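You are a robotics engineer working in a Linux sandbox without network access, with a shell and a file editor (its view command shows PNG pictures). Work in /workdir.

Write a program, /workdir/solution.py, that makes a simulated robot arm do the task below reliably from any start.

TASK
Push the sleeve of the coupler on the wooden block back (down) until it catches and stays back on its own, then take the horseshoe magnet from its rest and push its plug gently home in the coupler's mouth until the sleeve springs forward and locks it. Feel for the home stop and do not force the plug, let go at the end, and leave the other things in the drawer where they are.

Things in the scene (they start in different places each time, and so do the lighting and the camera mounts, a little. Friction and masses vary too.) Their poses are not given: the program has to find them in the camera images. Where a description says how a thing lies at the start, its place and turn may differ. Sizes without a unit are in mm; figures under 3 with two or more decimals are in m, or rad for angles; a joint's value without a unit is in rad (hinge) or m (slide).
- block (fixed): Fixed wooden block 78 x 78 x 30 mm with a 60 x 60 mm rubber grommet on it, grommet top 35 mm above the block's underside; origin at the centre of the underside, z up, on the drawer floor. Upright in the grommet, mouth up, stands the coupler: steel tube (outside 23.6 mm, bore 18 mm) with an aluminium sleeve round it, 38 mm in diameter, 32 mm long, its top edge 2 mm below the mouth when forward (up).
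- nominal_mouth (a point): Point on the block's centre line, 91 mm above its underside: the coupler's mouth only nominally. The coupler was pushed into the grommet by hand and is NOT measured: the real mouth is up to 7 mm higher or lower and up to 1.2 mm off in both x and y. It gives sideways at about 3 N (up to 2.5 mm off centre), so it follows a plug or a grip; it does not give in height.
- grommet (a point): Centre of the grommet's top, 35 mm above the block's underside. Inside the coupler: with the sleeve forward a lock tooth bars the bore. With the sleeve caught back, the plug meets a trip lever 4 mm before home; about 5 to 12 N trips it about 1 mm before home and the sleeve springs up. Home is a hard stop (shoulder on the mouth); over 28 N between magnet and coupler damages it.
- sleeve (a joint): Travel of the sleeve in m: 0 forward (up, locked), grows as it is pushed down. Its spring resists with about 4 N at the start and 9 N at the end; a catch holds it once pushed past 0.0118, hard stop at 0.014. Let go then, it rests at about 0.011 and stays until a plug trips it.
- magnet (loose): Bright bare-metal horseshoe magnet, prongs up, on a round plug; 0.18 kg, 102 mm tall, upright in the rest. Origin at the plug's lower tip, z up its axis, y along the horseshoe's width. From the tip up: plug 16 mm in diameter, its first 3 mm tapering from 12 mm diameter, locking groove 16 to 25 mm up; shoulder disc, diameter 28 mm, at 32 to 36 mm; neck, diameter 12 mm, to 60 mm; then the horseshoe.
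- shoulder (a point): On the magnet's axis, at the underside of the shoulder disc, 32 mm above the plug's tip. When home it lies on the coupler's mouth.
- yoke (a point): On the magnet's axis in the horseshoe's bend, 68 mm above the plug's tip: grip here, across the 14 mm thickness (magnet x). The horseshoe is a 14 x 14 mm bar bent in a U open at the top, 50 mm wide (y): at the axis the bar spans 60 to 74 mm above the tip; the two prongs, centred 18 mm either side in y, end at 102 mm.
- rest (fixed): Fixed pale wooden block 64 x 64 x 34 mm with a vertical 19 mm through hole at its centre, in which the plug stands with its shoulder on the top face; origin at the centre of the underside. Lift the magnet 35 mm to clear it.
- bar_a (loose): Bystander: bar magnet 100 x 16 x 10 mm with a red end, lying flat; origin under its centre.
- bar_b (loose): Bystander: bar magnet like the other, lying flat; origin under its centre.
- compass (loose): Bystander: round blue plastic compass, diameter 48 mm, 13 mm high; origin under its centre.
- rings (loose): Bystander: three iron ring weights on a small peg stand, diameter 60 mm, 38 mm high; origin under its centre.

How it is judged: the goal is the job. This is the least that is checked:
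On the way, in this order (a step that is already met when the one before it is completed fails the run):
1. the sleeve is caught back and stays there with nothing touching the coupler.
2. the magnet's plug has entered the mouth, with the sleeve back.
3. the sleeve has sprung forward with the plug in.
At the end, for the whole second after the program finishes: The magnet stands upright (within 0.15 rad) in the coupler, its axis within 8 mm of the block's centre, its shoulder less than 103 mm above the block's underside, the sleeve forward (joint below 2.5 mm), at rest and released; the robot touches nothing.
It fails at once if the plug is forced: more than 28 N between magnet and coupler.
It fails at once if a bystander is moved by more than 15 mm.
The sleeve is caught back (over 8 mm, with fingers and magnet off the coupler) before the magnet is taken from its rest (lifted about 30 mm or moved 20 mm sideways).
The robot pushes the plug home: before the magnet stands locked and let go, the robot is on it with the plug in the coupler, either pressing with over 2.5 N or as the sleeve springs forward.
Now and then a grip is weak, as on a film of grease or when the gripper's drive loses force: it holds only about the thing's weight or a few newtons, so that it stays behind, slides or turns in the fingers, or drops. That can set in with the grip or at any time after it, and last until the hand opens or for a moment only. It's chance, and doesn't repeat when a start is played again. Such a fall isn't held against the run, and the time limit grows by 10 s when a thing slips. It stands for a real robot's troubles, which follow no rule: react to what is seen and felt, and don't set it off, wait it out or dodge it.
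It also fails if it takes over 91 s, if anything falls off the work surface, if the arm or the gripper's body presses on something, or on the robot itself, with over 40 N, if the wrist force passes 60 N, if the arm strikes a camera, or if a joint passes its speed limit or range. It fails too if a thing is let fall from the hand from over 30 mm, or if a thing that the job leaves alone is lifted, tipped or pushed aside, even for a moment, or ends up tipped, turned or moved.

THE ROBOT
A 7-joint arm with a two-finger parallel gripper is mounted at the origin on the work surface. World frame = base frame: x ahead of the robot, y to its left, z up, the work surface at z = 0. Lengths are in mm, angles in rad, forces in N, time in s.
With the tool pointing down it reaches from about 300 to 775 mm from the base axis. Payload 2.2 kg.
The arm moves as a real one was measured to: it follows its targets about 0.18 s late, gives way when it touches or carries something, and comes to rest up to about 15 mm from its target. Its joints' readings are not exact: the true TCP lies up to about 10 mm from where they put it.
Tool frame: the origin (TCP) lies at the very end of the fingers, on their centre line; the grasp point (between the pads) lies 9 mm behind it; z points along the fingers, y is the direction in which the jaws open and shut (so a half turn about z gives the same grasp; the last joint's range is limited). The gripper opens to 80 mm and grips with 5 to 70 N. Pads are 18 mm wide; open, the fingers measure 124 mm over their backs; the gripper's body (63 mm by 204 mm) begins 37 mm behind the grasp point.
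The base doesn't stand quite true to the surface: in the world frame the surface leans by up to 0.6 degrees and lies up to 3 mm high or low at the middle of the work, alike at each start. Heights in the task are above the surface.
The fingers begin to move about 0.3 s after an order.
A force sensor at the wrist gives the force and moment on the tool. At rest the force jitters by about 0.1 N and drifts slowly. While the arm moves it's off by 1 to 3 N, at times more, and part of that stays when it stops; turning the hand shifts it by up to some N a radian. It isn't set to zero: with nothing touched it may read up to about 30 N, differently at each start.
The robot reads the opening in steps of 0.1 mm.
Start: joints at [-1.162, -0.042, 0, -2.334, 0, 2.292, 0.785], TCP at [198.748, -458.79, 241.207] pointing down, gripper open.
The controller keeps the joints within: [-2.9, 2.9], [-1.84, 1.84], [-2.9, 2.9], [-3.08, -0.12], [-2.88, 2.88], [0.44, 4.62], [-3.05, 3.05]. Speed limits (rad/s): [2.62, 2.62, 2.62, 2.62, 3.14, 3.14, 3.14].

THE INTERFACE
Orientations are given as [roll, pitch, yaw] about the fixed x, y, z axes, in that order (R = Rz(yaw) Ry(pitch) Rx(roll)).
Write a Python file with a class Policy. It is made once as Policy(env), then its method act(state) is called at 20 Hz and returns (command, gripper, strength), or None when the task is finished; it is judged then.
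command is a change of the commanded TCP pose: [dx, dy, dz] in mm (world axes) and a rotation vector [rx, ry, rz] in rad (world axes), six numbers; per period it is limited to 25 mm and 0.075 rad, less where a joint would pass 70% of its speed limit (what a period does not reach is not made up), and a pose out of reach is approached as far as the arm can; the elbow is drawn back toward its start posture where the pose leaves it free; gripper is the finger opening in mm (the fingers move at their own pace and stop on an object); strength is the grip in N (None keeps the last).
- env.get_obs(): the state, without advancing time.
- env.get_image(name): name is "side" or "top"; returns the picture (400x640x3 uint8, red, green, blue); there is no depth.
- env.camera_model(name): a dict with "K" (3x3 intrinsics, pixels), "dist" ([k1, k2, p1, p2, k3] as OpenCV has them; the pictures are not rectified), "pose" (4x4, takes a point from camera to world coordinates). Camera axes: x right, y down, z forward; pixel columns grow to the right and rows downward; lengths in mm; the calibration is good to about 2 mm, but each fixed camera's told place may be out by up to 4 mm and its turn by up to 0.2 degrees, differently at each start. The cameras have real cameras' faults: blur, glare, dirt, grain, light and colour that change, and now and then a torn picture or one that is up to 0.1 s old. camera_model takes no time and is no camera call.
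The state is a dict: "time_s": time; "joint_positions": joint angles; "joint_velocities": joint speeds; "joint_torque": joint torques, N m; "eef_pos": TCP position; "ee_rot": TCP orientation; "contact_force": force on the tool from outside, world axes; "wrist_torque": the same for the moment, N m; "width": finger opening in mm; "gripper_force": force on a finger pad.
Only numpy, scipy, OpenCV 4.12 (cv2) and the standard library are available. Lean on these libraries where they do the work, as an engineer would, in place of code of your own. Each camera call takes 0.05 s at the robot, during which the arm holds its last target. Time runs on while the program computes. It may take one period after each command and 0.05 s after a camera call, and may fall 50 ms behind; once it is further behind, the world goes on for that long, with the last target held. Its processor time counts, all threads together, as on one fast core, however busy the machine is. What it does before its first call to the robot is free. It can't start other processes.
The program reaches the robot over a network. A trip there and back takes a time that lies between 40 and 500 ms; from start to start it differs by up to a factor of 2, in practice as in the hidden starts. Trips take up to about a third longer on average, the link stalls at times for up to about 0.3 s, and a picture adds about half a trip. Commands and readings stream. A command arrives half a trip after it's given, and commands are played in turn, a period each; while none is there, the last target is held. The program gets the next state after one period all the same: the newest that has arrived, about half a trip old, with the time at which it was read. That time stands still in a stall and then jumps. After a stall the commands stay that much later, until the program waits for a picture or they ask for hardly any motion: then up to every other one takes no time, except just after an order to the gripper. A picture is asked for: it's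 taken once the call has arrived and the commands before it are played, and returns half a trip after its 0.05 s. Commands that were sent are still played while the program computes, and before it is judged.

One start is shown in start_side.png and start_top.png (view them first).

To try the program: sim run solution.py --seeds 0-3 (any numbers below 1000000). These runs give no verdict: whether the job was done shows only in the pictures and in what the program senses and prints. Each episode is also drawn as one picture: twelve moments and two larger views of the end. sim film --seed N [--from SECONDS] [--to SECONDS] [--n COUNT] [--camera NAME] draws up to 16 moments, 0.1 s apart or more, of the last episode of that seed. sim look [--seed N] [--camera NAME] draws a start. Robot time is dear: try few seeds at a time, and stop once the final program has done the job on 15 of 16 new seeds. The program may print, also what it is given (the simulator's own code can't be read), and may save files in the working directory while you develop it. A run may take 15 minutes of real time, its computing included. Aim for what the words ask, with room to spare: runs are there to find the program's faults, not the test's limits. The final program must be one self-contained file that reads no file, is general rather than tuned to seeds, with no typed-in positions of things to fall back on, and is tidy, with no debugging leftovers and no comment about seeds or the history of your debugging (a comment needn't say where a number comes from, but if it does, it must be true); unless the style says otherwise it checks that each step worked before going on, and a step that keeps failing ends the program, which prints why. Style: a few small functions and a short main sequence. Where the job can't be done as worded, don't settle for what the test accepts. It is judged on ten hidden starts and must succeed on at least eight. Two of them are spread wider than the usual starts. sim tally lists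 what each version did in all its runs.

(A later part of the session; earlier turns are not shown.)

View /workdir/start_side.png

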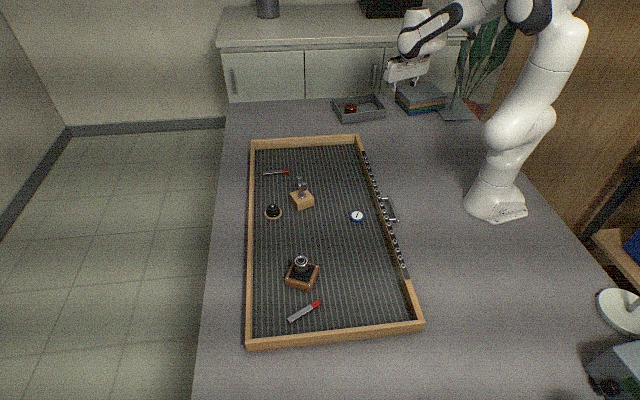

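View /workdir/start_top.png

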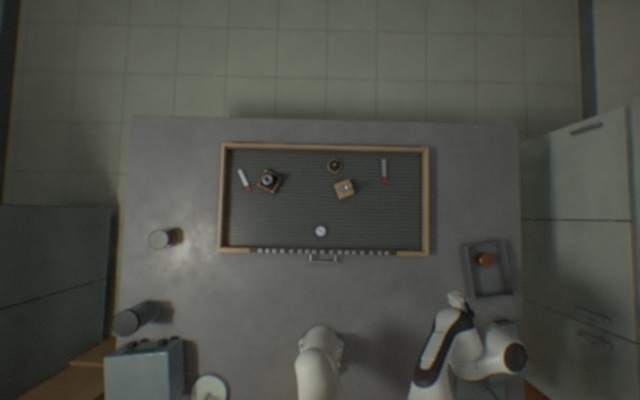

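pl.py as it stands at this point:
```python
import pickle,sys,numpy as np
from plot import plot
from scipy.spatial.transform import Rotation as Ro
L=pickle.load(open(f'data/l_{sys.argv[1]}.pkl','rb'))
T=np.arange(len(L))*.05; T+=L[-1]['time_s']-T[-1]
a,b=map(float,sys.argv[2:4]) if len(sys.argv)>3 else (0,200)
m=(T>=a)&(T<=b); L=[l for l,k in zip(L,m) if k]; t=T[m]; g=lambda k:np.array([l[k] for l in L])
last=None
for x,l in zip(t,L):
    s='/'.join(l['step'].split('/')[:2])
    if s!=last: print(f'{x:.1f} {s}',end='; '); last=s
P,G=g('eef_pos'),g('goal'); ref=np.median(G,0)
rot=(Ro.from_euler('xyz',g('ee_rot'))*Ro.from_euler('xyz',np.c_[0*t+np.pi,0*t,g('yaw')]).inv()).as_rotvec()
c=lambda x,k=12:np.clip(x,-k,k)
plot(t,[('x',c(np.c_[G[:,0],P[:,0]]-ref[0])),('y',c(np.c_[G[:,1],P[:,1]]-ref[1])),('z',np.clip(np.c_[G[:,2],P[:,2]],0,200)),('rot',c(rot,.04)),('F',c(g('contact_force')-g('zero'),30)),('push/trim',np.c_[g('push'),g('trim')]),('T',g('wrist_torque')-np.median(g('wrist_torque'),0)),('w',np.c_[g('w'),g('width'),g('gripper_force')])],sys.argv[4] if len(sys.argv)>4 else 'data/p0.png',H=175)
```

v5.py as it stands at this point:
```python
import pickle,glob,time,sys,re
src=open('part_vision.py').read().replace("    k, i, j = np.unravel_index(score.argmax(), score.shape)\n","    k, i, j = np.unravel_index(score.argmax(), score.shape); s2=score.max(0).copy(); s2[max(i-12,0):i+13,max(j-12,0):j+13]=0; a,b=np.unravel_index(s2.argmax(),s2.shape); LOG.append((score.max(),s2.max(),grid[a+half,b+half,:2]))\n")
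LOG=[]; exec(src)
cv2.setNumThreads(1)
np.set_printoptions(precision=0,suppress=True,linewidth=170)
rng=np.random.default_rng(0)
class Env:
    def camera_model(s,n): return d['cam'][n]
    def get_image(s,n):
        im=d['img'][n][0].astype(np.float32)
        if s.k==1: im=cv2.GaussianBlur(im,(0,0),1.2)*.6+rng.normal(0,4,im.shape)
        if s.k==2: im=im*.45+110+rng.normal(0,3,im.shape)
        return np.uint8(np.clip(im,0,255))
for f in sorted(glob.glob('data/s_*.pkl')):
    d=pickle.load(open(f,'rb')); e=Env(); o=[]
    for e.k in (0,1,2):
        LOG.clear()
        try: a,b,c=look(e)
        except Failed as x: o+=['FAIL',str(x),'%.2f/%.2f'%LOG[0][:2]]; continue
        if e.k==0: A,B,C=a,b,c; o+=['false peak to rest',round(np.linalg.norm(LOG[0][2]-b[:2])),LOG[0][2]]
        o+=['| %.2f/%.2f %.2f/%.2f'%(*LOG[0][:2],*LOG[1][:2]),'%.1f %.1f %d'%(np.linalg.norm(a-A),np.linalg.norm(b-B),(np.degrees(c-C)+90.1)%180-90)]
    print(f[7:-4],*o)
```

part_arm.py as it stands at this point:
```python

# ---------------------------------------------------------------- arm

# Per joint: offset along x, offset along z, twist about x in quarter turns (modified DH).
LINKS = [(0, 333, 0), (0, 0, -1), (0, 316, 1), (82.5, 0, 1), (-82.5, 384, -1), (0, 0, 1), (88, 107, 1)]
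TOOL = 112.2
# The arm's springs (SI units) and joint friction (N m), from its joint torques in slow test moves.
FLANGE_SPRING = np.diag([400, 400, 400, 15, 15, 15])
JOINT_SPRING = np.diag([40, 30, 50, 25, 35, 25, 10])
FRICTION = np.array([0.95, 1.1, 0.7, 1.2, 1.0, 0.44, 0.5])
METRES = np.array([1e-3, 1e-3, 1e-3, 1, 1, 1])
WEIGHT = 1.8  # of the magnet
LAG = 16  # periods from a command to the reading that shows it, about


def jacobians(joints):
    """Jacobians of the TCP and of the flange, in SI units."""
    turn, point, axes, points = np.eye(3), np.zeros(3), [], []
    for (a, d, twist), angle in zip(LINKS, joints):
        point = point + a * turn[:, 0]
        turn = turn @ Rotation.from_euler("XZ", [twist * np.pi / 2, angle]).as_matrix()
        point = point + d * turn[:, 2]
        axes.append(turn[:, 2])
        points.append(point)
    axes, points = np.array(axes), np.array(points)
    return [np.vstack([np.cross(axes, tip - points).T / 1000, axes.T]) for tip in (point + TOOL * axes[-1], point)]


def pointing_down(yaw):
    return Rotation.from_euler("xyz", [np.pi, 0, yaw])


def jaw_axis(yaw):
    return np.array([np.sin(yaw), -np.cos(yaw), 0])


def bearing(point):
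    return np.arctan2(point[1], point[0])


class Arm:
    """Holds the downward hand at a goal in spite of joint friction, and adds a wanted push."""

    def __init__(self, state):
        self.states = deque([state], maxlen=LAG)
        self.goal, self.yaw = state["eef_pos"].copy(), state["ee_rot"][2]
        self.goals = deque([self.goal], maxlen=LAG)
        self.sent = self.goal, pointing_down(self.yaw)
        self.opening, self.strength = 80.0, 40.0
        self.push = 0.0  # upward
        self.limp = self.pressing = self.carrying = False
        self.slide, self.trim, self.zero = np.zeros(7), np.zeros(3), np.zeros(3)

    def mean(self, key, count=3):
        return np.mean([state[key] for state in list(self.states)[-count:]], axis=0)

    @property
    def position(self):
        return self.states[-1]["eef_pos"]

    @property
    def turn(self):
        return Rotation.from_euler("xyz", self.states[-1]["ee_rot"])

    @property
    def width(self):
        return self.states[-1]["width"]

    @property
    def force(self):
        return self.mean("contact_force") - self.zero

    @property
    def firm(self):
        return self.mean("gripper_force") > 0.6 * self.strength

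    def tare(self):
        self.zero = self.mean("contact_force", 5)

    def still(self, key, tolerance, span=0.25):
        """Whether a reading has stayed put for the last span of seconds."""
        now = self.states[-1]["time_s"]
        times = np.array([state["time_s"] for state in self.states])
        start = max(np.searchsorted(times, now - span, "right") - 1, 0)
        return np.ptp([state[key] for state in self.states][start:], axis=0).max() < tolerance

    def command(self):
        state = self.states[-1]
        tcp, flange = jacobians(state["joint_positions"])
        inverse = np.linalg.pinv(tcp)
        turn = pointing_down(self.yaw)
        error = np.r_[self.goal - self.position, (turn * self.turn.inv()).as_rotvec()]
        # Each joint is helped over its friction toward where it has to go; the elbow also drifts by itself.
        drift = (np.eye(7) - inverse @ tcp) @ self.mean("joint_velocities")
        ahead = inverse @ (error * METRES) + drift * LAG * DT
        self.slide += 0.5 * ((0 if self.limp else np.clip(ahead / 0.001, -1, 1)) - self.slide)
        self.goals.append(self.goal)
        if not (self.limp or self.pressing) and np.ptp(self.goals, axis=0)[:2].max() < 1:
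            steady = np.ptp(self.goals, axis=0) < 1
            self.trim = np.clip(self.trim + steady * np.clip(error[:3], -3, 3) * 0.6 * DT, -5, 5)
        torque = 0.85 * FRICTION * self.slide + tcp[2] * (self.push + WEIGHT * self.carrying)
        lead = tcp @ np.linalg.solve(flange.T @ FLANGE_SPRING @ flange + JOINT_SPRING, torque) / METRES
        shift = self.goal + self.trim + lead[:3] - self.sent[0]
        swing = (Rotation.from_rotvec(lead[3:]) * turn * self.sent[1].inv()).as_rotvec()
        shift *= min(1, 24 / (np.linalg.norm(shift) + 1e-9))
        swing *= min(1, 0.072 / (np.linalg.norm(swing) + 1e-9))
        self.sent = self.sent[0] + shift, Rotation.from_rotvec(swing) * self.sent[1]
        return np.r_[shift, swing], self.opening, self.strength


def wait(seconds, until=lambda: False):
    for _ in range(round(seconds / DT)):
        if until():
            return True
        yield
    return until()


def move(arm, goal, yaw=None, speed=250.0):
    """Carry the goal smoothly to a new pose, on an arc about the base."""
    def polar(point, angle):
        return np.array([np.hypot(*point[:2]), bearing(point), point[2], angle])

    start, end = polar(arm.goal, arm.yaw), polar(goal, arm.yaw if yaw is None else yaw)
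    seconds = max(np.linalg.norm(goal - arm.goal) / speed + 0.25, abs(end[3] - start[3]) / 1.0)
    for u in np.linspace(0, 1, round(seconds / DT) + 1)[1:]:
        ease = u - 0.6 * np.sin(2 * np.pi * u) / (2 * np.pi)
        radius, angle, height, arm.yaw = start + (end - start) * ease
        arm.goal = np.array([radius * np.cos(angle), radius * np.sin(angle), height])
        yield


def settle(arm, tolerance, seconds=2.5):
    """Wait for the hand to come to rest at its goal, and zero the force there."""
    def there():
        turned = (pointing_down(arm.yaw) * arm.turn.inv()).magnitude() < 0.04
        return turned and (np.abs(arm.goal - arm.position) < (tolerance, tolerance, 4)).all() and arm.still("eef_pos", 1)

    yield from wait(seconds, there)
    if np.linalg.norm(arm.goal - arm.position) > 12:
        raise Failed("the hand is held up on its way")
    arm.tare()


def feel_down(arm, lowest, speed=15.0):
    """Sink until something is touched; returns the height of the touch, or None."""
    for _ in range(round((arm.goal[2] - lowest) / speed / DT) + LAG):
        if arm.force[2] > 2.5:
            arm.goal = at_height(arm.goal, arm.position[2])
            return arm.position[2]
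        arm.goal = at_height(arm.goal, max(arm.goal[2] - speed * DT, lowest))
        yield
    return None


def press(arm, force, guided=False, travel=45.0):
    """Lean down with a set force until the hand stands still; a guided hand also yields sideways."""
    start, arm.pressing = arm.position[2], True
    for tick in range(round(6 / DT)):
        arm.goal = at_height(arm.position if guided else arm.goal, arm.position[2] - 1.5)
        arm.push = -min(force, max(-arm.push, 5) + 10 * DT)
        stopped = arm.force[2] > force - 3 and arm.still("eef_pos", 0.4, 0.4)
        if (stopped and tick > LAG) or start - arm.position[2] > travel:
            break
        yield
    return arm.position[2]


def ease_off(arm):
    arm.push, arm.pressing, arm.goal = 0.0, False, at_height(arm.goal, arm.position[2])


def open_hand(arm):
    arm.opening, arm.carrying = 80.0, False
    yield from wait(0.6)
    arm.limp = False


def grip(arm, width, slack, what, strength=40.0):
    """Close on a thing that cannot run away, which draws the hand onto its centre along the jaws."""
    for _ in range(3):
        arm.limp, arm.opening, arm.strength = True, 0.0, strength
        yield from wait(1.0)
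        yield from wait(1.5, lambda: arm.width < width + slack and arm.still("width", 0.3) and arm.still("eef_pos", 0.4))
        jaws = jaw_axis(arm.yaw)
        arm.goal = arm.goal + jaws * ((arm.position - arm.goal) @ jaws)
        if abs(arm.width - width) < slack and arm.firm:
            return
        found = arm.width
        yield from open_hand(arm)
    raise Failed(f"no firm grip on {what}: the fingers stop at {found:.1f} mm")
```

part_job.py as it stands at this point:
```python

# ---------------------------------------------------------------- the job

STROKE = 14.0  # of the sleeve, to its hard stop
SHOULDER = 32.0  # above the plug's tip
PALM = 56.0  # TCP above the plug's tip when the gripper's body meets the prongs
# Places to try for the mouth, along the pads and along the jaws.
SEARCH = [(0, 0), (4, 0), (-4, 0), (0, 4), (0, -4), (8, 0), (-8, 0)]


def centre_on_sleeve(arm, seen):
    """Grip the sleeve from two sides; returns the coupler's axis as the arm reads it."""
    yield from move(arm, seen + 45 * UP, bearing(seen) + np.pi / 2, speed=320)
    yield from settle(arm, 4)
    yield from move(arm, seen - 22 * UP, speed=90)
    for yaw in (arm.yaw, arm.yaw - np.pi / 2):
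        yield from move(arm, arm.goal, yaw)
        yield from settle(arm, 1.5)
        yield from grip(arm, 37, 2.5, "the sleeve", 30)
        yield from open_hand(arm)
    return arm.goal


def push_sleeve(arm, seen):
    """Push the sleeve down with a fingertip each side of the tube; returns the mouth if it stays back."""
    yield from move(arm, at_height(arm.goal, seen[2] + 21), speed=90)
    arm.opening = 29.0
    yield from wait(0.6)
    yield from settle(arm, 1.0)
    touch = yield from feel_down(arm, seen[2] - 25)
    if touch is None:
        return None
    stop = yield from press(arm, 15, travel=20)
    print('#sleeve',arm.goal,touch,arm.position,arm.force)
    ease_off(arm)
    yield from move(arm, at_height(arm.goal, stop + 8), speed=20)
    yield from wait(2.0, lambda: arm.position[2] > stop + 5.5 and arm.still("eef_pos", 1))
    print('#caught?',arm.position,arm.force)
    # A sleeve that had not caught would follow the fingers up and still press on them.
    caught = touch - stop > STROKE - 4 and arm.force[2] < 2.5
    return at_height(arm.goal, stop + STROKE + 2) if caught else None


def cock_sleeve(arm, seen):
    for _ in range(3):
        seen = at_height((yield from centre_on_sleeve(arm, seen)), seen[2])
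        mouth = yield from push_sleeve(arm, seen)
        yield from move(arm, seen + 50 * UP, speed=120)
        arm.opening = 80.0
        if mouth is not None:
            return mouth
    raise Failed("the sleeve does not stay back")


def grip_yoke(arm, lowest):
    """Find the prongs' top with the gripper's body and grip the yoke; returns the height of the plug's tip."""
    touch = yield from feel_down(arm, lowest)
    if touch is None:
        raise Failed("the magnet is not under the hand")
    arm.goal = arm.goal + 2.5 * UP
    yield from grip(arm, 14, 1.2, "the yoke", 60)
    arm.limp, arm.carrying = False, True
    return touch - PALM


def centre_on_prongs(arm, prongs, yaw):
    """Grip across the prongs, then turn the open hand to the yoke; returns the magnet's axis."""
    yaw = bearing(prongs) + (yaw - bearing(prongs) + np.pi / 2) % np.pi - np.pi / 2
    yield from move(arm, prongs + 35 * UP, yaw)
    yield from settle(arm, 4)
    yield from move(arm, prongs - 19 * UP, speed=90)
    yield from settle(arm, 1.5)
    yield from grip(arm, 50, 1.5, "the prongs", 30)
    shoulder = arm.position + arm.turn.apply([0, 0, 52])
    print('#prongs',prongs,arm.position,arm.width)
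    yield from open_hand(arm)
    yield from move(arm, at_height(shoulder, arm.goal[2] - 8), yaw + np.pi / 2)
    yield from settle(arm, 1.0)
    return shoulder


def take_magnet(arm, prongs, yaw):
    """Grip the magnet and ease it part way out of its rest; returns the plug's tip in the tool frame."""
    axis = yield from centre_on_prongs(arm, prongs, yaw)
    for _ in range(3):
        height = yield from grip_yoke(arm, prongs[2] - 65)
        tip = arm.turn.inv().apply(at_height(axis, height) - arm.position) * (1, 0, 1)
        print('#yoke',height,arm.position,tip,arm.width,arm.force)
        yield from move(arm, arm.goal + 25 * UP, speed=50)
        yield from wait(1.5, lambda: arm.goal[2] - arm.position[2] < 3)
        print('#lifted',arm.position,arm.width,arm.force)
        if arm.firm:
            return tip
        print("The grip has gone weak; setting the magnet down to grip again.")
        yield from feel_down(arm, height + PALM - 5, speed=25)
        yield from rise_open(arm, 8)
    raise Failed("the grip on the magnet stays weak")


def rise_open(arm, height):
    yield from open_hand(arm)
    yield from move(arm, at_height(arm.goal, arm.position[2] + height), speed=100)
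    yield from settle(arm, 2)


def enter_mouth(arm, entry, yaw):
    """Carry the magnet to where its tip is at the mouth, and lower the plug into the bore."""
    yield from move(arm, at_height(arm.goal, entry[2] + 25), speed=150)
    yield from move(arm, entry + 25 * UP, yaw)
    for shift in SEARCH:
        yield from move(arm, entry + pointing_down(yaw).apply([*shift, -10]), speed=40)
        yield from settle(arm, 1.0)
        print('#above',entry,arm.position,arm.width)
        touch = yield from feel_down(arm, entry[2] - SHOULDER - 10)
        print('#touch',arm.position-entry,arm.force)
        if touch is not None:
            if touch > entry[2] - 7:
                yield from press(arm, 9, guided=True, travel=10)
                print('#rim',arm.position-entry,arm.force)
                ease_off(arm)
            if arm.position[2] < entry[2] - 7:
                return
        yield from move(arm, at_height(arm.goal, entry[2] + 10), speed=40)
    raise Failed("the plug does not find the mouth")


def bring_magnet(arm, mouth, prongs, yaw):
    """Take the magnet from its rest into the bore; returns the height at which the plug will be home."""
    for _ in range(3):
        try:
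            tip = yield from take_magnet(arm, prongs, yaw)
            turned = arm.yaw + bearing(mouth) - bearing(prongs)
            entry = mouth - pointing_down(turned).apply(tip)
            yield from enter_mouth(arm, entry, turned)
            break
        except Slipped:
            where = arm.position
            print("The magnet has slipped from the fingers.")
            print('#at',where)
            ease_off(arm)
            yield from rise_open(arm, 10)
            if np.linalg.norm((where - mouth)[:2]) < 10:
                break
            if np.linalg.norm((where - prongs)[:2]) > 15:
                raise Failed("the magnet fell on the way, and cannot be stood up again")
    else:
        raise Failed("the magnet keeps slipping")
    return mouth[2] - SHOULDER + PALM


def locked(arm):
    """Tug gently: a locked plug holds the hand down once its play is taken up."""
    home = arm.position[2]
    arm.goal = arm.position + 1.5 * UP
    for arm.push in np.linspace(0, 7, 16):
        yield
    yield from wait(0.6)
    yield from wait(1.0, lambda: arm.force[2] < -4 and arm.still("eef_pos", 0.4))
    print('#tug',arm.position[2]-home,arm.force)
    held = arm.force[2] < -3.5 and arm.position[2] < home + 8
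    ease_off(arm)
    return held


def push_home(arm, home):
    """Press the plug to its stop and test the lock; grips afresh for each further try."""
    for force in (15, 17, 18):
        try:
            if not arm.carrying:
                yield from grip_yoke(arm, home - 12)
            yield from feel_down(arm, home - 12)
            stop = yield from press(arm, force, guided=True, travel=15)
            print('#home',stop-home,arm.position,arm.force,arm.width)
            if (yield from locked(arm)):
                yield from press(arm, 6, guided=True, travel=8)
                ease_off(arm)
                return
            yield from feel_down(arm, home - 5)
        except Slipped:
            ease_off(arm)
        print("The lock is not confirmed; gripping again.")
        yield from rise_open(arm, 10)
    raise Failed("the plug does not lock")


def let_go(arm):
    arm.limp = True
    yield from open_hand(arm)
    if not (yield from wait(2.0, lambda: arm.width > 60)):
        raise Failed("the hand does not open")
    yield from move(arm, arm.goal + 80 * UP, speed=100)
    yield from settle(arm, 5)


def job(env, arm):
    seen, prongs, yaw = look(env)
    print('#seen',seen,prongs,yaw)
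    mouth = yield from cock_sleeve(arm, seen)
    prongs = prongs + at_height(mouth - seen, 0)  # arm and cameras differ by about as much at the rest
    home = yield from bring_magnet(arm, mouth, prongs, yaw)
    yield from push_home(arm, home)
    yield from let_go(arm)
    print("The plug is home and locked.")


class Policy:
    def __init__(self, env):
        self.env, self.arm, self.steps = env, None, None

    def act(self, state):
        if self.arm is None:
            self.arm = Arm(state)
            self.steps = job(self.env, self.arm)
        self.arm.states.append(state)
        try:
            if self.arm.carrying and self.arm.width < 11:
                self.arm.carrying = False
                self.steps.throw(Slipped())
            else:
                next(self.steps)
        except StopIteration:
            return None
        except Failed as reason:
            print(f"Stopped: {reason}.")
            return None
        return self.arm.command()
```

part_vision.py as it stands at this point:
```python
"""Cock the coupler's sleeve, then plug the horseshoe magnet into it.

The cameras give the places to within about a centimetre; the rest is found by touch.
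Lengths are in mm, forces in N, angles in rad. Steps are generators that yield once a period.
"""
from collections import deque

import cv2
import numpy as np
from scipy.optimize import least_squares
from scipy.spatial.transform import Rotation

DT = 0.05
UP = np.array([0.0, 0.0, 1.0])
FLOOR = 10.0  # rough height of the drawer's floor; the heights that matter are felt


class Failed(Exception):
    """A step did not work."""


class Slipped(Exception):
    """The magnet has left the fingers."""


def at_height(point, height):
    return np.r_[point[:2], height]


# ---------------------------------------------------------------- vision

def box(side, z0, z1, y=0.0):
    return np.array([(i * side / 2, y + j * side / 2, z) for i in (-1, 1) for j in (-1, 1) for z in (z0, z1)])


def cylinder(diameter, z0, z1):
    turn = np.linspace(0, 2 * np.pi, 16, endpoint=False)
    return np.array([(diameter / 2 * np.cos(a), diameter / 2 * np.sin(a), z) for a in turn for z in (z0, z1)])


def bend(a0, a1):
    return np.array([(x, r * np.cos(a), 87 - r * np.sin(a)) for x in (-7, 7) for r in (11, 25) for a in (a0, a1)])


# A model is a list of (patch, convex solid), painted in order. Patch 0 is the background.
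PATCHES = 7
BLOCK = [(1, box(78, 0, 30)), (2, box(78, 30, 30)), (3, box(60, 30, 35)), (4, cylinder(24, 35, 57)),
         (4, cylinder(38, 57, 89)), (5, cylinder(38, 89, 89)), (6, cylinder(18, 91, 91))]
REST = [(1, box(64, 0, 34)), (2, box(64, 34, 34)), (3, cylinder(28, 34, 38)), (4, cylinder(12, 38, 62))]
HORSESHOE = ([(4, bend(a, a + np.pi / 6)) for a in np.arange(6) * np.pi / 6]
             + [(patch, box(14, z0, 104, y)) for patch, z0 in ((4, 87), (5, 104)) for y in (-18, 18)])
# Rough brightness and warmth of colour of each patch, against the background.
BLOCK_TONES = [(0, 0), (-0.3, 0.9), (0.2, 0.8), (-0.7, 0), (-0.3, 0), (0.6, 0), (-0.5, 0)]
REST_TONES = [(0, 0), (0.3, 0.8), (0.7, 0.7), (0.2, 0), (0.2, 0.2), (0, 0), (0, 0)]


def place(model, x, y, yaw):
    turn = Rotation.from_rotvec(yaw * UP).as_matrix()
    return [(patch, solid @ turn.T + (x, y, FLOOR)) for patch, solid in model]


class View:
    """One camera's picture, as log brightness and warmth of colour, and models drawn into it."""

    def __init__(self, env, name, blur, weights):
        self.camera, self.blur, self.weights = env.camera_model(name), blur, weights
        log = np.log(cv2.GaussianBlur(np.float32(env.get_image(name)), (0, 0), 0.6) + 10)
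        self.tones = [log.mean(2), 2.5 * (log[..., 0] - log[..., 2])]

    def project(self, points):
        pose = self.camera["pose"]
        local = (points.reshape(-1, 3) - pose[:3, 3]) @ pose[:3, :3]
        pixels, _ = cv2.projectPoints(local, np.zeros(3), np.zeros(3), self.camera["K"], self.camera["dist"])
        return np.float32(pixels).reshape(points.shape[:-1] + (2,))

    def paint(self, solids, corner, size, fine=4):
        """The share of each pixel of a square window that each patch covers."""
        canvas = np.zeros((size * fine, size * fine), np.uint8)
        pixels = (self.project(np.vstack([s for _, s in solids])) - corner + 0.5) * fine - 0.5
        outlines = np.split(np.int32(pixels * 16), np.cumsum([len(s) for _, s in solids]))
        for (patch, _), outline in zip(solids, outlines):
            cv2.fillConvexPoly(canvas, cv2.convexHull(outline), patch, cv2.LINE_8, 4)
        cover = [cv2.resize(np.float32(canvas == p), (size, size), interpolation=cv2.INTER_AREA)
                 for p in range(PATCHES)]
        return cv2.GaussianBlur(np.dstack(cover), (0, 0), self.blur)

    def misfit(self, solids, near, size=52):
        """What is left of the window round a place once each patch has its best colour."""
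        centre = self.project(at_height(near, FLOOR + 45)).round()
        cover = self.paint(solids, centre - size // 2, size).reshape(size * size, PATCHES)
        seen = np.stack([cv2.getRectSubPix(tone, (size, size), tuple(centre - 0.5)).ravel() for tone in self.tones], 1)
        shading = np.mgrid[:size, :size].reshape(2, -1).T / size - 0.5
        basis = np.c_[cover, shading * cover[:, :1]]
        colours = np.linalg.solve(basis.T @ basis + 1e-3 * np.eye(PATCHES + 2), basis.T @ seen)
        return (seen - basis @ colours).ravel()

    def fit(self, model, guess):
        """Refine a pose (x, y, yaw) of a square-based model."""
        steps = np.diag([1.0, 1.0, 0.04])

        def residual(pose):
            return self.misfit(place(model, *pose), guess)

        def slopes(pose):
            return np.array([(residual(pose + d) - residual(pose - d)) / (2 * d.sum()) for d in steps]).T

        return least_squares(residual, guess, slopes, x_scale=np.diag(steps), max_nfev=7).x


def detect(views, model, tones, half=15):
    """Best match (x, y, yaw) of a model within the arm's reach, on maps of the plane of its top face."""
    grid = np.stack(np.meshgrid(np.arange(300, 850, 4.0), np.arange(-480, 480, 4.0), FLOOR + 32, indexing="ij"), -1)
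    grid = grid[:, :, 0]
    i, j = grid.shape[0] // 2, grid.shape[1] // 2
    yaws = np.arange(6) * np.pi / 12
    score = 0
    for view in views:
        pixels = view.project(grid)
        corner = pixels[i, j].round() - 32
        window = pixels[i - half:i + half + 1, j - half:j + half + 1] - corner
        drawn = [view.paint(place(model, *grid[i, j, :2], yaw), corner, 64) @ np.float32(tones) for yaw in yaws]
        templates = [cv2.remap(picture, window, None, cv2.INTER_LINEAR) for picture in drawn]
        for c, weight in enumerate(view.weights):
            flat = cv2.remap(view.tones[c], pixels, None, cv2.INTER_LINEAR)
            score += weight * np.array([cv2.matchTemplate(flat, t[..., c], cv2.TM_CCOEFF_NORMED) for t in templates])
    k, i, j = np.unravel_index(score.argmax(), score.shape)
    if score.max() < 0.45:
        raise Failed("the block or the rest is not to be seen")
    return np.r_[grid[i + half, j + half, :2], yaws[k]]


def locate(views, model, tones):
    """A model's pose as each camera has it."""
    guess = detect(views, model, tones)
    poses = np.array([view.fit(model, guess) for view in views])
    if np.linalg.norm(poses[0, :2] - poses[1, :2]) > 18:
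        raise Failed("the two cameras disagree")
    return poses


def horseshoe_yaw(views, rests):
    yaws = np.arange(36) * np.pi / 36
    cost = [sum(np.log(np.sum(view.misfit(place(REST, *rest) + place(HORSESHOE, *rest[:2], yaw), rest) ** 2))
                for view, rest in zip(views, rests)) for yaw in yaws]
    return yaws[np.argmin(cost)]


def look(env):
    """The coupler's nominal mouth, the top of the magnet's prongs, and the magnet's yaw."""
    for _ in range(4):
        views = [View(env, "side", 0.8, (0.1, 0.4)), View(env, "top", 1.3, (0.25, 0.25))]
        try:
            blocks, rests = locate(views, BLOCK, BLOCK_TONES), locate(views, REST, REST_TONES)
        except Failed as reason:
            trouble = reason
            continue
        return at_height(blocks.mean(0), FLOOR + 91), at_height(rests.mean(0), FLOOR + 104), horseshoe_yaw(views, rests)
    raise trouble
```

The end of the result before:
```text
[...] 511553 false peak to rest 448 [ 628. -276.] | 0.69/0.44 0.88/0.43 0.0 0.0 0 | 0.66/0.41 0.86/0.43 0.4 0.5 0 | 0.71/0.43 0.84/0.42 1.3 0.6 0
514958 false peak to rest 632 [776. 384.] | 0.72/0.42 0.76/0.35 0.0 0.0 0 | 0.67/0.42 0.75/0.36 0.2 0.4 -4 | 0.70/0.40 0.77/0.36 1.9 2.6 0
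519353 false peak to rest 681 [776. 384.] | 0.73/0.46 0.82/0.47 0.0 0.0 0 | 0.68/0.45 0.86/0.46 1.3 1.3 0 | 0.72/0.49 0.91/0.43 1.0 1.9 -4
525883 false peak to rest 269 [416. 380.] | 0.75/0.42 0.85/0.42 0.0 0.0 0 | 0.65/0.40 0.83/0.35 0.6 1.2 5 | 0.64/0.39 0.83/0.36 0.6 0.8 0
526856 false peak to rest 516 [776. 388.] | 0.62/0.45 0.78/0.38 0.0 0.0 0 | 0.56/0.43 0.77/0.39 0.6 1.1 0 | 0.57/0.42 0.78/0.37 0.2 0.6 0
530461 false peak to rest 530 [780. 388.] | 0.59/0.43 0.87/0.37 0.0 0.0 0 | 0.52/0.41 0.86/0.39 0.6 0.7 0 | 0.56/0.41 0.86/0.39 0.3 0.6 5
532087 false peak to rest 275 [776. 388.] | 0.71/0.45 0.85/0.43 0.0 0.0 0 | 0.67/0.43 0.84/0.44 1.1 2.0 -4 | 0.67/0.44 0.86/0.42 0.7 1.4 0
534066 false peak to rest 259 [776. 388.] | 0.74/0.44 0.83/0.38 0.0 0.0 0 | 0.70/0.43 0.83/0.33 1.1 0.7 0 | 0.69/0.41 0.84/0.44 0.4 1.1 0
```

```bash
cd /workdir; python3 - <<'E'
s=open('part_vision.py').read().replace("< 0.45","< 0.47"); open('part_vision.py','w').write(s)
s=open('part_arm.py').read().replace("deque([state], maxlen=LAG)","deque([state], maxlen=3 * LAG)")
s+='''
def first_touch(arm):
    """How far off centre along the jaws the thing just gripped stood, from the opening at which a finger met it."""
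    closing = [state for state in arm.states if state["width"] > arm.width + 0.5][-12:]
    moments = np.array([state["wrist_torque"] for state in closing]) @ pointing_down(arm.yaw).apply([1, 0, 0])
    for before, state, moment in zip(closing, closing[1:], moments[1:] - np.median(moments[:4])):
        if abs(moment) > 0.06 and state["width"] < 78:
            return -np.sign(moment) * ((before["width"] + state["width"]) / 2 - arm.width) / 2
    return 0.0

'''
open('part_arm.py','w').write(s)
s=open('part_job.py').read()
a=s.index("    yield from settle(arm, 1.5)\n    yield from grip(arm, 50"); b=s.index("    yield from move(arm, at_height(shoulder")
s=s[:a]+'''    for _ in range(3):
        yield from settle(arm, 1.5)
        start = arm.position
        yield from grip(arm, 50, 2.0, "the prongs", 30)
        offset = first_touch(arm)
        shoulder = arm.position + arm.turn.apply([0, 0, 52])
        print('#prongs',prongs,arm.position,arm.width,offset)
        yield from open_hand(arm)
        if abs(offset) < 3:
            break
        # From further off, the fingers tip the magnet in its rest instead of being drawn onto it.
        shoulder = start + (offset - np.sign(offset)) * jaw_axis(yaw)
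        yield from move(arm, at_height(shoulder, arm.goal[2]))
    else:
        raise Failed("the hand does not centre on the prongs")
'''+s[b:]
s=s.replace('''        shoulder = start + (offset - np.sign(offset)) * jaw_axis(yaw)
        yield from move(arm, at_height(shoulder, arm.goal[2]))
''','''        yield from move(arm, at_height(start + (offset - np.sign(offset)) * jaw_axis(yaw), arm.goal[2]))
''').replace("    for _ in range(3):\n        yield from settle(arm, 1.5)\n        start","    for _ in range(4):\n        yield from settle(arm, 1.5)\n        start")
s=s.replace("[(0, 0), (4, 0), (-4, 0), (0, 4), (0, -4), (8, 0), (-8, 0)]","[(0, 0), (5, 0), (-5, 0), (0, 4), (0, -4), (10, 0), (-10, 0)]")
s=s.replace("arm.position[2] + height), speed=100)","max(arm.goal[2], arm.position[2]) + height), speed=100)")
open('part_job.py','w').write(s)
E
cat > inj.py <<'E'

_B2=Policy; _ps=push_sleeve; _lk=locked; _n={'s':0,'l':0}
MODE={504479:'behind',514958:'retry',506354:'bore'}
def push_sleeve(arm,seen):
    r=yield from _ps(arm,seen); _n['s']+=1
    return None if _n['m']=='retry' and _n['s']==1 else r
def locked(arm):
    r=yield from _lk(arm); _n['l']+=1
    return False if _n['m']=='retry' and _n['l']==1 else r
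class Policy(_B2):
    c=0
    def act(s,st):
        _n['m']=m=MODE.get(s._k); r=super().act(st)
        if r is None: return r
        step=s._log[-1]['step']
        if m=='behind' and s.arm.carrying and s.c<11:
            s.c+=1; return r[0],18.,r[2]
        if m=='bore' and step.endswith('enter_mouth/feel_down') and s.c<70:
            s.c+=1
            if 14<s.c<22: return r[0],17.,r[2]
        return r
E
cat part_vision.py part_arm.py part_job.py dbg.py inj.py > t.py; for s in 9 12 16; do sim run t.py --seeds $s | grep -v drawn; done
```

```text
seed 9: ran (73.73 s, 0.16 s of it while the program computed)
  peaks (forces smoothed over 0.04 s; joint_speed as a share of its limit): {'wrist_N': 16.86, 'joint_speed': 0.45}
  printed:
    id 504479
    #seen [484.9 146.7 101. ] [ 500.9 -241.6  114. ] 2.9670597283903604
    #sleeve [485.8 143.5  89.1] 104.91703287127233 [485.  143.2  90.6] [-1.5  0.1 15.7]
    #caught? [486.7 143.7  98. ] [ 0.1 -0.1 -0. ]
    #prongs [ 501.9 -244.8  114. ] [ 501.4 -245.8   94.2] 50.75 10.76625
    #prongs [ 501.9 -244.8  114. ] [ 499.8 -252.8   95.4] 49.88 0.0
    #yoke 15.405809439330596 [ 501.3 -254.3   71.7] [ 1.9 -0.  56.3] 13.629999999999999 [-1.  -0.2 -0.1]
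    !! force sag 37.4 0.0 15.66 ['job', 'bring_magnet', 'take_magnet', 'wait']
    #lifted [ 504.1 -253.5   96.4] 17.98 [-0.5  0.1 -0.1]
    The grip has gone weak; setting the magnet down to grip again.
    The magnet has slipped from the fingers.
    #at [ 504.6 -254.1  103.2]
    #prongs [ 501.9 -244.8  114. ] [ 501.2 -245.2   94.9] 51.04 9.026250000000001
    #prongs [ 501.9 -244.8  114. ] [ 499.5 -250.7   95.6] 50.025 2.5737500000000004
    #yoke 15.187763390939963 [ 501.4 -251.9   71.5] [ 1.5 -0.  56.3] 13.629999999999999 [-0.6 -0.   1. ]
    #lifted [ 502.2 -252.7   96.1] 13.629999999999999 [-0.8 -0.1 -2.4]
    #above [486.7 142.2 162.8] [487.2 141.2 171.8] 13.629999999999999
    #touch [  0.6   0.9 -28.1] [-0.6  0.4  3.3]
    #home -0.2462882370640216 [486.7 143.  130.3] [-0.2  0.7 12.1] 13.629999999999999
    #tug 4.276710591939519 [-0.3  0.2 -6. ]
    The plug is home and locked.
1 run
seed 12: ran (69.78 s, 0.23 s of it while the program computed)
  peaks (forces smoothed over 0.04 s; joint_speed as a share of its limit): {'wrist_N': 19.3, 'joint_speed': 0.45}
  printed:
    id 514958
    #seen [486.1  43.  101. ] [ 476.1 -172.7  114. ] 2.443460952792061
    #sleeve [488.   40.6  81.4] 97.33481516099853 [487.7  40.4  82.9] [-2.8 -0.9 19. ]
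    #caught? [488.2  40.5  89.9] [ 0.1  0.2 -0.2]
    #sleeve [489.4  40.7  81.6] 86.22416352458917 [488.5  40.4  83.1] [-0.1 -0.2 12.6]
    #caught? [490.2  40.8  89.5] [ 0.1  0.2 -0.2]
    #sleeve [490.3  40.3  81.6] 86.28761608685218 [489.6  40.3  83.1] [ 0.  -0.1 12.5]
    #caught? [491.3  40.   89.5] [-0.3 -0.2  0.1]
    Stopped: the sleeve does not stay back.
1 run
seed 16: ran (72.8 s, 0.25 s of it while the program computed)
  peaks (forces smoothed over 0.04 s; joint_speed as a share of its limit): {'wrist_N': 16.2, 'joint_speed': 0.42}
  printed:
    id 506354
    #seen [653.7 201.2 101. ] [648.4 -56.  114. ] 3.0543261909900767
    #sleeve [658.  198.9  89. ] 105.06302875659412 [657.1 198.6  90.5] [-0.5 -0.1 13.2]
    #caught? [658.6 198.5  97.6] [-0.   0.3  0.1]
    #prongs [652.6 -58.3 114. ] [652.5 -57.   95.5] 49.88 0.0
    #yoke 15.649287565233678 [654.9 -57.7  71.9] [ 1.2 -0.  56.3] 13.629999999999999 [-0.7 -0.   1. ]
    #lifted [655.7 -58.   97.2] 13.629999999999999 [-1.3 -0.4 -2.6]
    !! force sag 40.2 39.140063690792886 13.775 ['job', 'bring_magnet', 'enter_mouth', 'settle', 'wait']
    #above [658.3 197.8 162.8] [659.2 197.3 172. ] 13.775
    #touch [ 1.1  0.6 -2.7] [ 0.4 -0.2  2.8]
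    #rim [ 1.9  0.  -3.3] [0.6 0.2 8.9]
    #above [658.3 197.8 162.8] [658.8 200.4 163.4] 13.05
    #touch [0.1 3.  0.4] [-0.2 -0.5  2.8]
    #rim [-0.2  2.7 -2.6] [-1.2 -0.9 12.4]
    #above [658.3 197.8 162.8] [658.4 197.9 163.4] 13.05
    #touch [ 0.4 -0.9  0.1] [-0.9  0.4  3.4]
    #rim [ 0.1 -0.9 -3.1] [-1.  -1.1 12.9]
    #above [658.3 197.8 162.8] [658.5 197.7 163.7] 13.05
    #touch [0.8 0.  0.7] [-1.4 -0.8  3.1]
    #rim [ 1.4 -0.3 -2.8] [-2.1 -1.  14.6]
    #above [658.3 197.8 162.8] [658.  197.2 163.5] 13.05
    #touch [-0.7 -0.8  0.4] [-0.1 -0.1  2.7]
    #rim [-1.2 -1.7 -2.9] [ 0.1 -0.2 12.8]
    Stopped: the hand is held up on its way.
1 run
```

```bash
cd /workdir; python3 pl.py 506354 37 52; cat > p6.py <<'E'
import pickle,glob,numpy as np,os
for f in sorted(glob.glob('data/l_*.pkl'),key=os.path.getmtime):
    L=pickle.load(open(f,'rb'))
    g=[(round(l['time_s'],1),round(l['gripper_force']),round(l['width'],1),round((l['contact_force']-l['zero'])[2],1)) for l in L if l['w']==0 and 1<l['gripper_force']<50 and 12<l['width']<15]
    if len(g)>2: print(f,np.array(g[::2][:30]).tolist())
E
python3 p6.py
```

View /workdir/data/p0.png

```text
37.0 bring_magnet/enter_mouth; data/l_511553.pkl [[61.3, 40.0, 13.8, 0.1], [61.4, 40.0, 13.8, 1.2], [61.4, 40.0, 13.8, 1.3], [61.6, 40.0, 13.8, 1.2], [61.7, 40.0, 13.8, 1.1], [61.8, 40.0, 13.8, 1.1], [61.9, 40.0, 13.8, 1.2], [62.0, 40.0, 13.8, 1.2], [62.1, 40.0, 13.8, 1.1], [62.2, 40.0, 13.8, 1.1], [62.3, 40.0, 13.8, 1.2], [62.4, 40.0, 13.8, 1.1], [62.5, 40.0, 13.8, 1.2], [62.6, 40.0, 13.8, -1.9], [62.7, 40.0, 13.8, -2.6], [62.8, 40.0, 13.8, -2.7], [62.9, 40.0, 13.8, -2.8], [63.0, 40.0, 13.8, -1.9], [63.1, 40.0, 13.8, -2.1], [63.2, 40.0, 13.8, -2.3], [63.3, 40.0, 13.8, -2.2], [63.4, 40.0, 13.8, -1.9], [63.5, 40.0, 13.8, -2.0], [63.6, 40.0, 13.8, -2.1], [63.6, 40.0, 13.8, -2.3], [63.8, 40.0, 13.8, -2.1], [63.9, 40.0, 13.8, -2.1], [64.0, 40.0, 13.8, -1.9], [64.1, 40.0, 13.8, -1.9], [64.2, 40.0, 13.8, -1.9]]
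data/l_505036.pkl [[35.0, 44.0, 13.6, 1.0], [35.2, 18.0, 13.9, 0.3], [36.0, 17.0, 13.9, 0.2], [36.0, 17.0, 13.9, 0.5], [36.1, 17.0, 13.9, 0.5]]
data/l_532087.pkl [[34.9, 36.0, 13.8, -0.3], [35.0, 28.0, 13.8, 0.3], [35.0, 27.0, 13.8, 0.5], [35.2, 27.0, 13.8, 0.4], [35.4, 27.0, 13.8, -1.0], [35.4, 27.0, 13.8, -2.1], [35.5, 27.0, 13.8, -2.2], [35.6, 27.0, 13.8, -2.1], [35.7, 27.0, 13.8, -2.0], [35.9, 27.0, 13.8, -3.1], [35.9, 27.0, 13.8, -2.4], [36.0, 27.0, 13.8, -1.8], [36.1, 27.0, 13.8, -1.3], [36.2, 27.0, 13.8, -1.3], [36.3, 27.0, 13.8, -1.9], [36.4, 27.0, 13.8, -2.0], [36.5, 27.0, 13.8, -1.8], [36.6, 27.0, 13.8, -1.8], [36.7, 27.0, 13.8, -1.7], [36.8, 27.0, 13.8, -2.2], [36.9, 27.0, 13.8, -1.4], [37.0, 27.0, 13.8, -1.9], [37.1, 27.0, 13.8, -1.4], [37.1, 27.0, 13.8, -1.5], [37.2, 27.0, 13.8, -1.8], [37.5, 27.0, 13.8, -1.1], [37.5, 27.0, 13.8, -1.0], [37.6, 27.0, 13.8, -2.0], [37.7, 27.0, 13.8, -1.7], [37.8, 27.0, 13.8, -1.4]]
data/l_506354.pkl [[35.4, 36.0, 13.8, 0.3], [40.3, 38.0, 13.8, -2.2], [40.4, 38.0, 13.8, -1.9], [40.5, 38.0, 13.8, -2.0], [40.6, 38.0, 13.8, -2.1], [40.7, 38.0, 13.8, -1.9], [40.8, 38.0, 13.8, -1.9], [40.9, 38.0, 13.8, -2.0], [41.0, 38.0, 13.8, -2.1], [41.1, 38.0, 13.8, -2.0], [41.2, 38.0, 13.8, -2.5], [41.3, 38.0, 13.8, -1.6], [41.4, 38.0, 13.8, -2.2], [41.5, 38.0, 13.8, -1.9], [41.5, 38.0, 13.8, -1.8], [41.6, 38.0, 13.8, -0.1], [41.7, 38.0, 13.8, 0.1], [41.8, 38.0, 13.8, -0.2], [42.0, 38.0, 13.8, -0.1], [42.1, 38.0, 13.8, -0.1], [42.2, 38.0, 13.8, -0.1], [42.3, 38.0, 13.8, -0.1], [42.4, 38.0, 13.8, -0.1], [42.5, 38.0, 13.8, -0.3], [42.6, 38.0, 13.8, 0.1], [42.7, 38.0, 13.8, 0.4], [42.8, 38.0, 13.8, -0.3], [42.9, 38.0, 13.8, -0.1], [43.0, 38.0, 13.8, -0.0], [43.1, 38.0, 13.8, 0.4]]
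```

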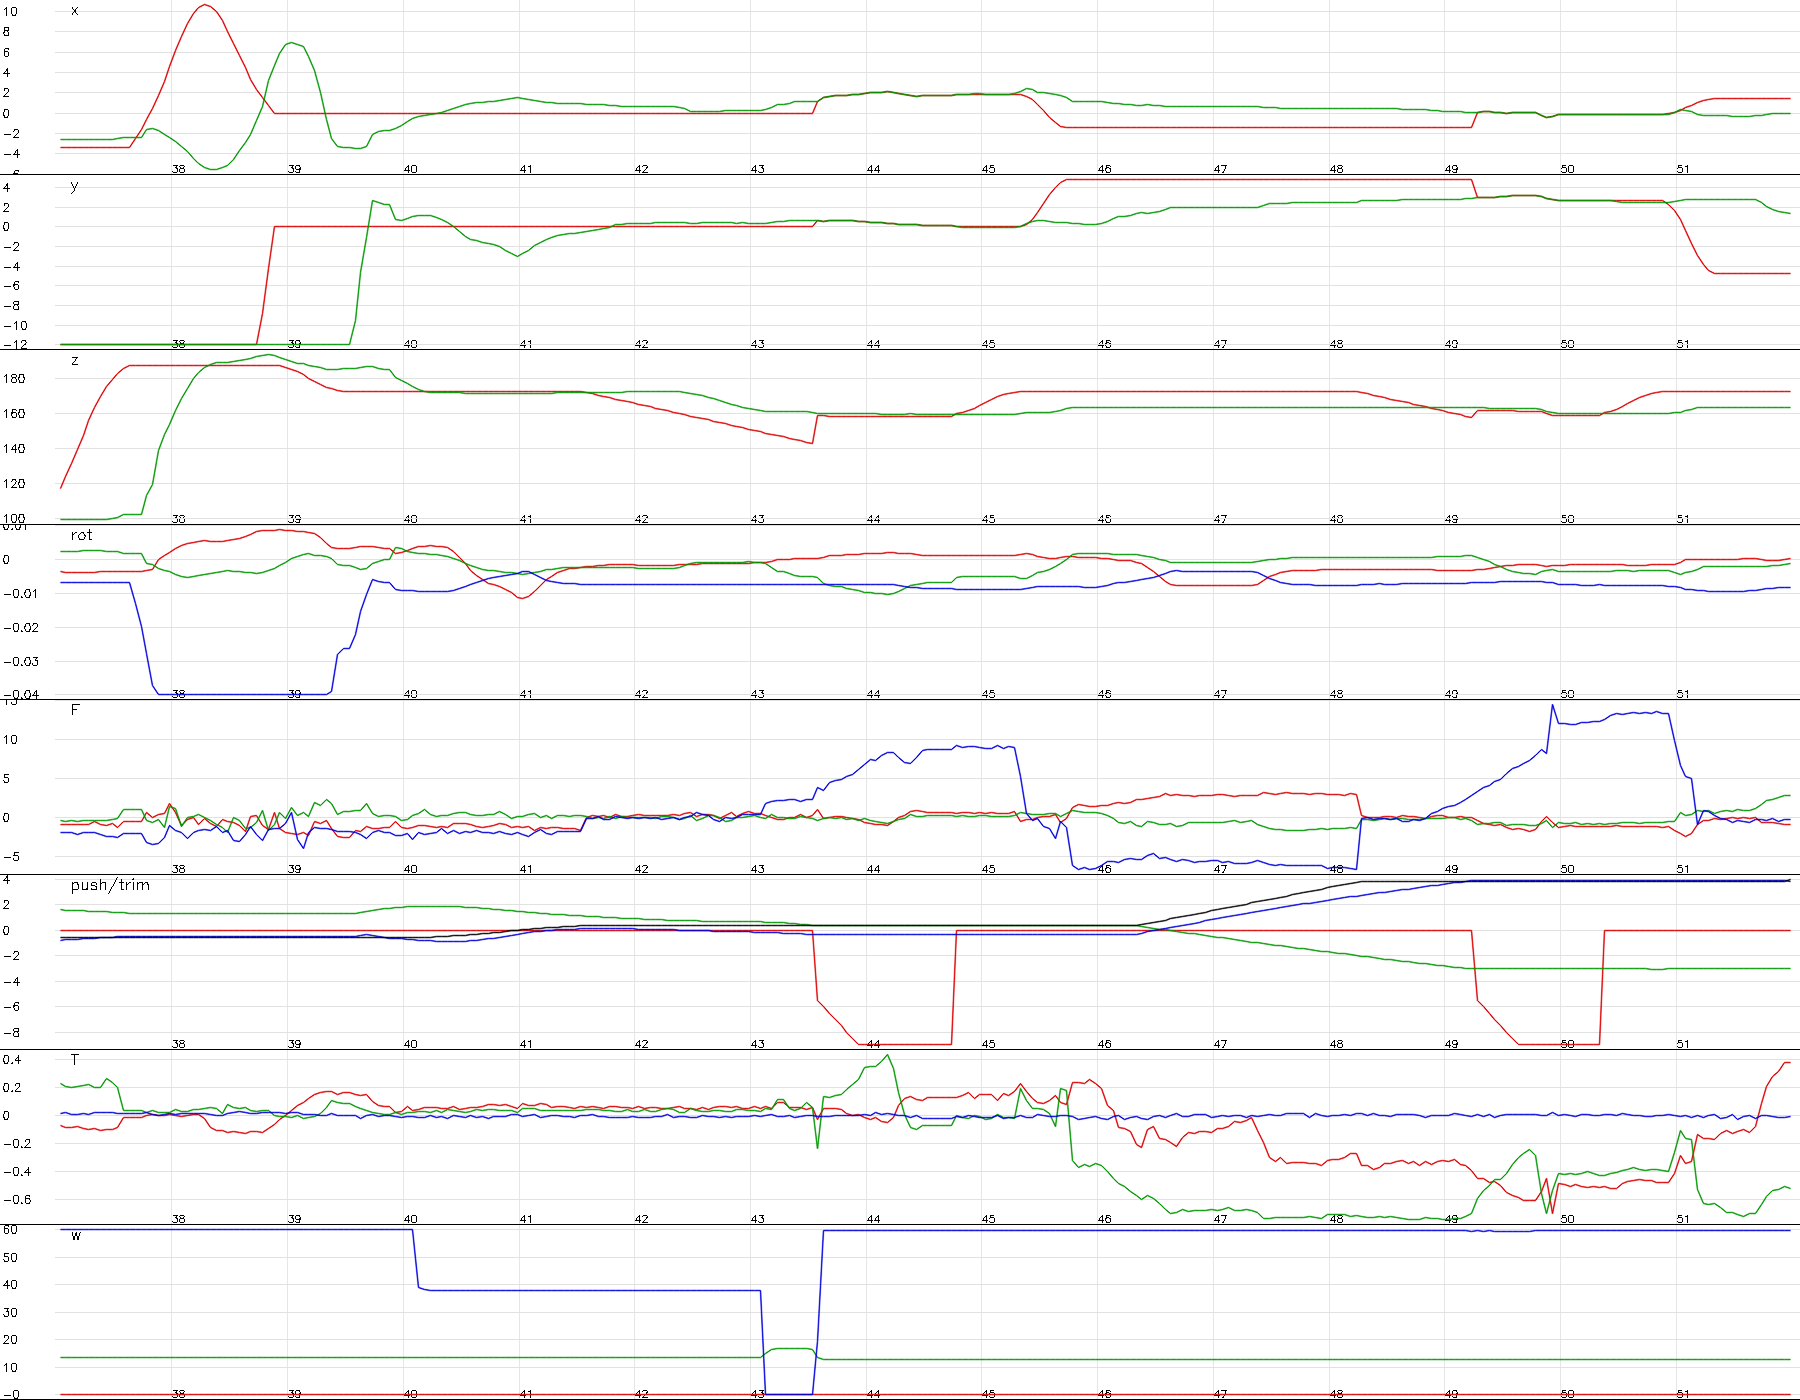

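```bash
cd /workdir; python3 - <<'E'
s=open('part_arm.py').read().replace("> 0.6 * self.strength","> 0.85 * self.strength")
open('part_arm.py','w').write(s)
s=open('part_job.py').read()
s=s.replace('''    print('#sleeve',arm.goal,touch,arm.position,arm.force)
''','''    print('#sleeve',arm.goal,touch,arm.position,arm.force)
    bottomed = touch - stop > 2 and arm.force[2] > 10.5  # a fingertip on the tube would not sink at all
''').replace("caught = touch - stop > STROKE - 4 and arm.force[2] < 2.5\n    return at_height(arm.goal, stop + STROKE + 2) if caught else None",
'''if not bottomed or arm.force[2] > 2.5:
        return None
    print(f"The sleeve went down {touch - stop:.1f} mm and stays back.")
    return at_height(arm.goal, stop + STROKE + 2)''')
s=s.replace("press(arm, 15, travel=20)","press(arm, 15, travel=25)")
a=s.index("def enter_mouth"); b=s.index("def bring_magnet")
s=s[:a]+'''def held_sideways(arm, entry):
    """Whether something keeps the hand from moving aside, as the bore does with a plug in it."""
    yield from move(arm, entry + 6 * UP, speed=40)
    yield from move(arm, arm.goal + 12 * jaw_axis(arm.yaw), speed=40)
    free = yield from wait(1.5, lambda: (arm.goal - arm.position) @ jaw_axis(arm.yaw) < 3)
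    return not free


def enter_mouth(arm, entry, yaw):
    """Carry the magnet to where its tip is at the mouth, and lower the plug into the bore."""
    yield from move(arm, at_height(arm.goal, entry[2] + 30), speed=160)
    yield from move(arm, entry + 30 * UP, yaw)
    for shift in SEARCH:
        yield from move(arm, entry + pointing_down(yaw).apply([*shift, -10]), speed=40)
        yield from settle(arm, 1.0)
        print('#above',entry,arm.position,arm.width)
        touch = yield from feel_down(arm, entry[2] - SHOULDER - 10)
        print('#touch',arm.position-entry,arm.force)
        if touch is not None and touch > entry[2] - 7:
            yield from press(arm, 9, guided=True, travel=10)
            print('#rim',arm.position-entry,arm.force)
            ease_off(arm)
        if touch is not None and arm.position[2] < entry[2] - 7:
            return
        # An early stop is the rim, unless the magnet has slid down in the fingers.
        entry = at_height(entry, max(entry[2], arm.position[2]))
        if touch is not None and shift == SEARCH[0] and (yield from held_sideways(arm, entry)):
            print("The plug is in, but the magnet has slid; gripping again.")
            yield from move(arm, entry, speed=40)
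            yield from rise_open(arm, 0)
            return
        print("The plug has missed the bore.")
        yield from move(arm, at_height(arm.goal, entry[2] + 10), speed=40)
    raise Failed("the plug does not find the mouth")


'''+s[b:]
s=s.replace('''            if (yield from locked(arm)):
''','''            if (yield from locked(arm)):
                print(f"The plug stopped {stop - home:+.1f} mm from where home was expected, and holds against a tug.")
''')
s=s.replace('''    print("The plug is home and locked.")''','''    print("Done: the magnet is locked in the coupler and let go.")''')
s=s.replace('''            if np.linalg.norm((where - prongs)[:2]) > 15:''','''            if np.linalg.norm((where - prongs)[:2]) > 20:''')
open('part_job.py','w').write(s)
s=open('inj.py').read().replace("if 14<s.c<22","if 24<s.c<32")
open('inj.py','w').write(s)
E
cat part_vision.py part_arm.py part_job.py dbg.py inj.py > t.py; for s in 12 16; do sim run t.py --seeds $s | grep -v drawn; done
```

```text
seed 12: stopped at 91.01 s: out of time (91.01 s, 0.12 s of it while the program computed)
  peaks (forces smoothed over 0.04 s; joint_speed as a share of its limit): {'wrist_N': 19.13, 'joint_speed': 0.45}
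  printed:
    id 514958
    #seen [486.1  43.  101. ] [ 476.1 -172.7  114. ] 2.443460952792061
    #sleeve [488.   40.7  81.4] 97.33169192971118 [487.6  40.5  82.9] [-2.7  0.6 18.4]
    #caught? [488.2  40.4  89.9] [ 0.2  0.2 -0.1]
    The sleeve went down 14.4 mm and stays back.
    #sleeve [489.4  40.6  81.6] 86.22957327835938 [488.5  40.4  83.1] [ 0.2  0.2 12.6]
    #caught? [490.2  40.3  89.4] [ 0.1  0.2 -0.1]
    The sleeve went down 3.2 mm and stays back.
    #prongs [ 479.5 -175.1  114. ] [ 479.5 -175.3   92.7] 50.025 6.48875
    #prongs [ 479.5 -175.1  114. ] [ 476.5 -178.    94.8] 49.88 0.0
    #yoke 14.492198314913267 [ 478.  -179.5   70.6] [ 0.5 -0.  56.1] 13.629999999999999 [-0.2 -0.5  0.9]
    #lifted [ 480.1 -181.1   96.6] 13.629999999999999 [-0.5 -0.4 -1.8]
    #above [489.3  40.2 155.2] [489.   39.2 165.3] 13.629999999999999
    #touch [  1.4   0.2 -28. ] [-0.3 -0.1  2.7]
    #home -0.2491031504974046 [490.5  40.6 122.8] [ 0.  0. 12.] 13.629999999999999
    #tug 2.3920114144380875 [ 0.2 -0.2 -4.1]
    The lock is not confirmed; gripping again.
    #home -0.25888888257148324 [492.   39.8 122.8] [ 0.2  0.1 14.1] 13.629999999999999
    #tug 2.678613990549806 [-0.4  0.1 -6.6]
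    The plug stopped -0.3 mm from where home was expected, and holds against a tug.
1 run
seed 16: ran (54.31 s, 0.13 s of it while the program computed)
  peaks (forces smoothed over 0.04 s; joint_speed as a share of its limit): {'wrist_N': 16.2, 'joint_speed': 0.42}
  printed:
    id 506354
    #seen [653.7 201.2 101. ] [648.4 -56.  114. ] 3.0543261909900767
    #sleeve [658.1 199.   89. ] 105.14378052133226 [657.2 198.9  90.5] [ 0.1 -0.3 13. ]
    #caught? [658.8 198.7  97.5] [-0.3 -0.  -0.1]
    The sleeve went down 14.6 mm and stays back.
    #prongs [652.7 -58.2 114. ] [652.6 -57.1  95.5] 49.88 0.0
    #yoke 15.641962219263732 [654.9 -57.7  71.9] [ 1.1 -0.  56.3] 13.629999999999999 [-1.   0.1  0.6]
    #lifted [655.7 -58.   96.7] 13.629999999999999 [-1.7 -0.2 -2.8]
    #above [658.4 197.9 162.8] [659.8 198.6 172.5] 13.629999999999999
    !! force sag 44.4 29.521153765545023 13.775 ['job', 'bring_magnet', 'enter_mouth', 'feel_down']
    #touch [  1.1  -0.  -10.1] [-0.1  0.2  2.9]
    #home 21.009322486197874 [659.9 196.5 151.5] [ 0.7  0.4 15.1] 13.05
    #tug 2.4560733294764816 [-0.4  0.2 -4.6]
    The plug stopped +21.0 mm from where home was expected, and holds against a tug.
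    Done: the magnet is locked in the coupler and let go.
1 run
```

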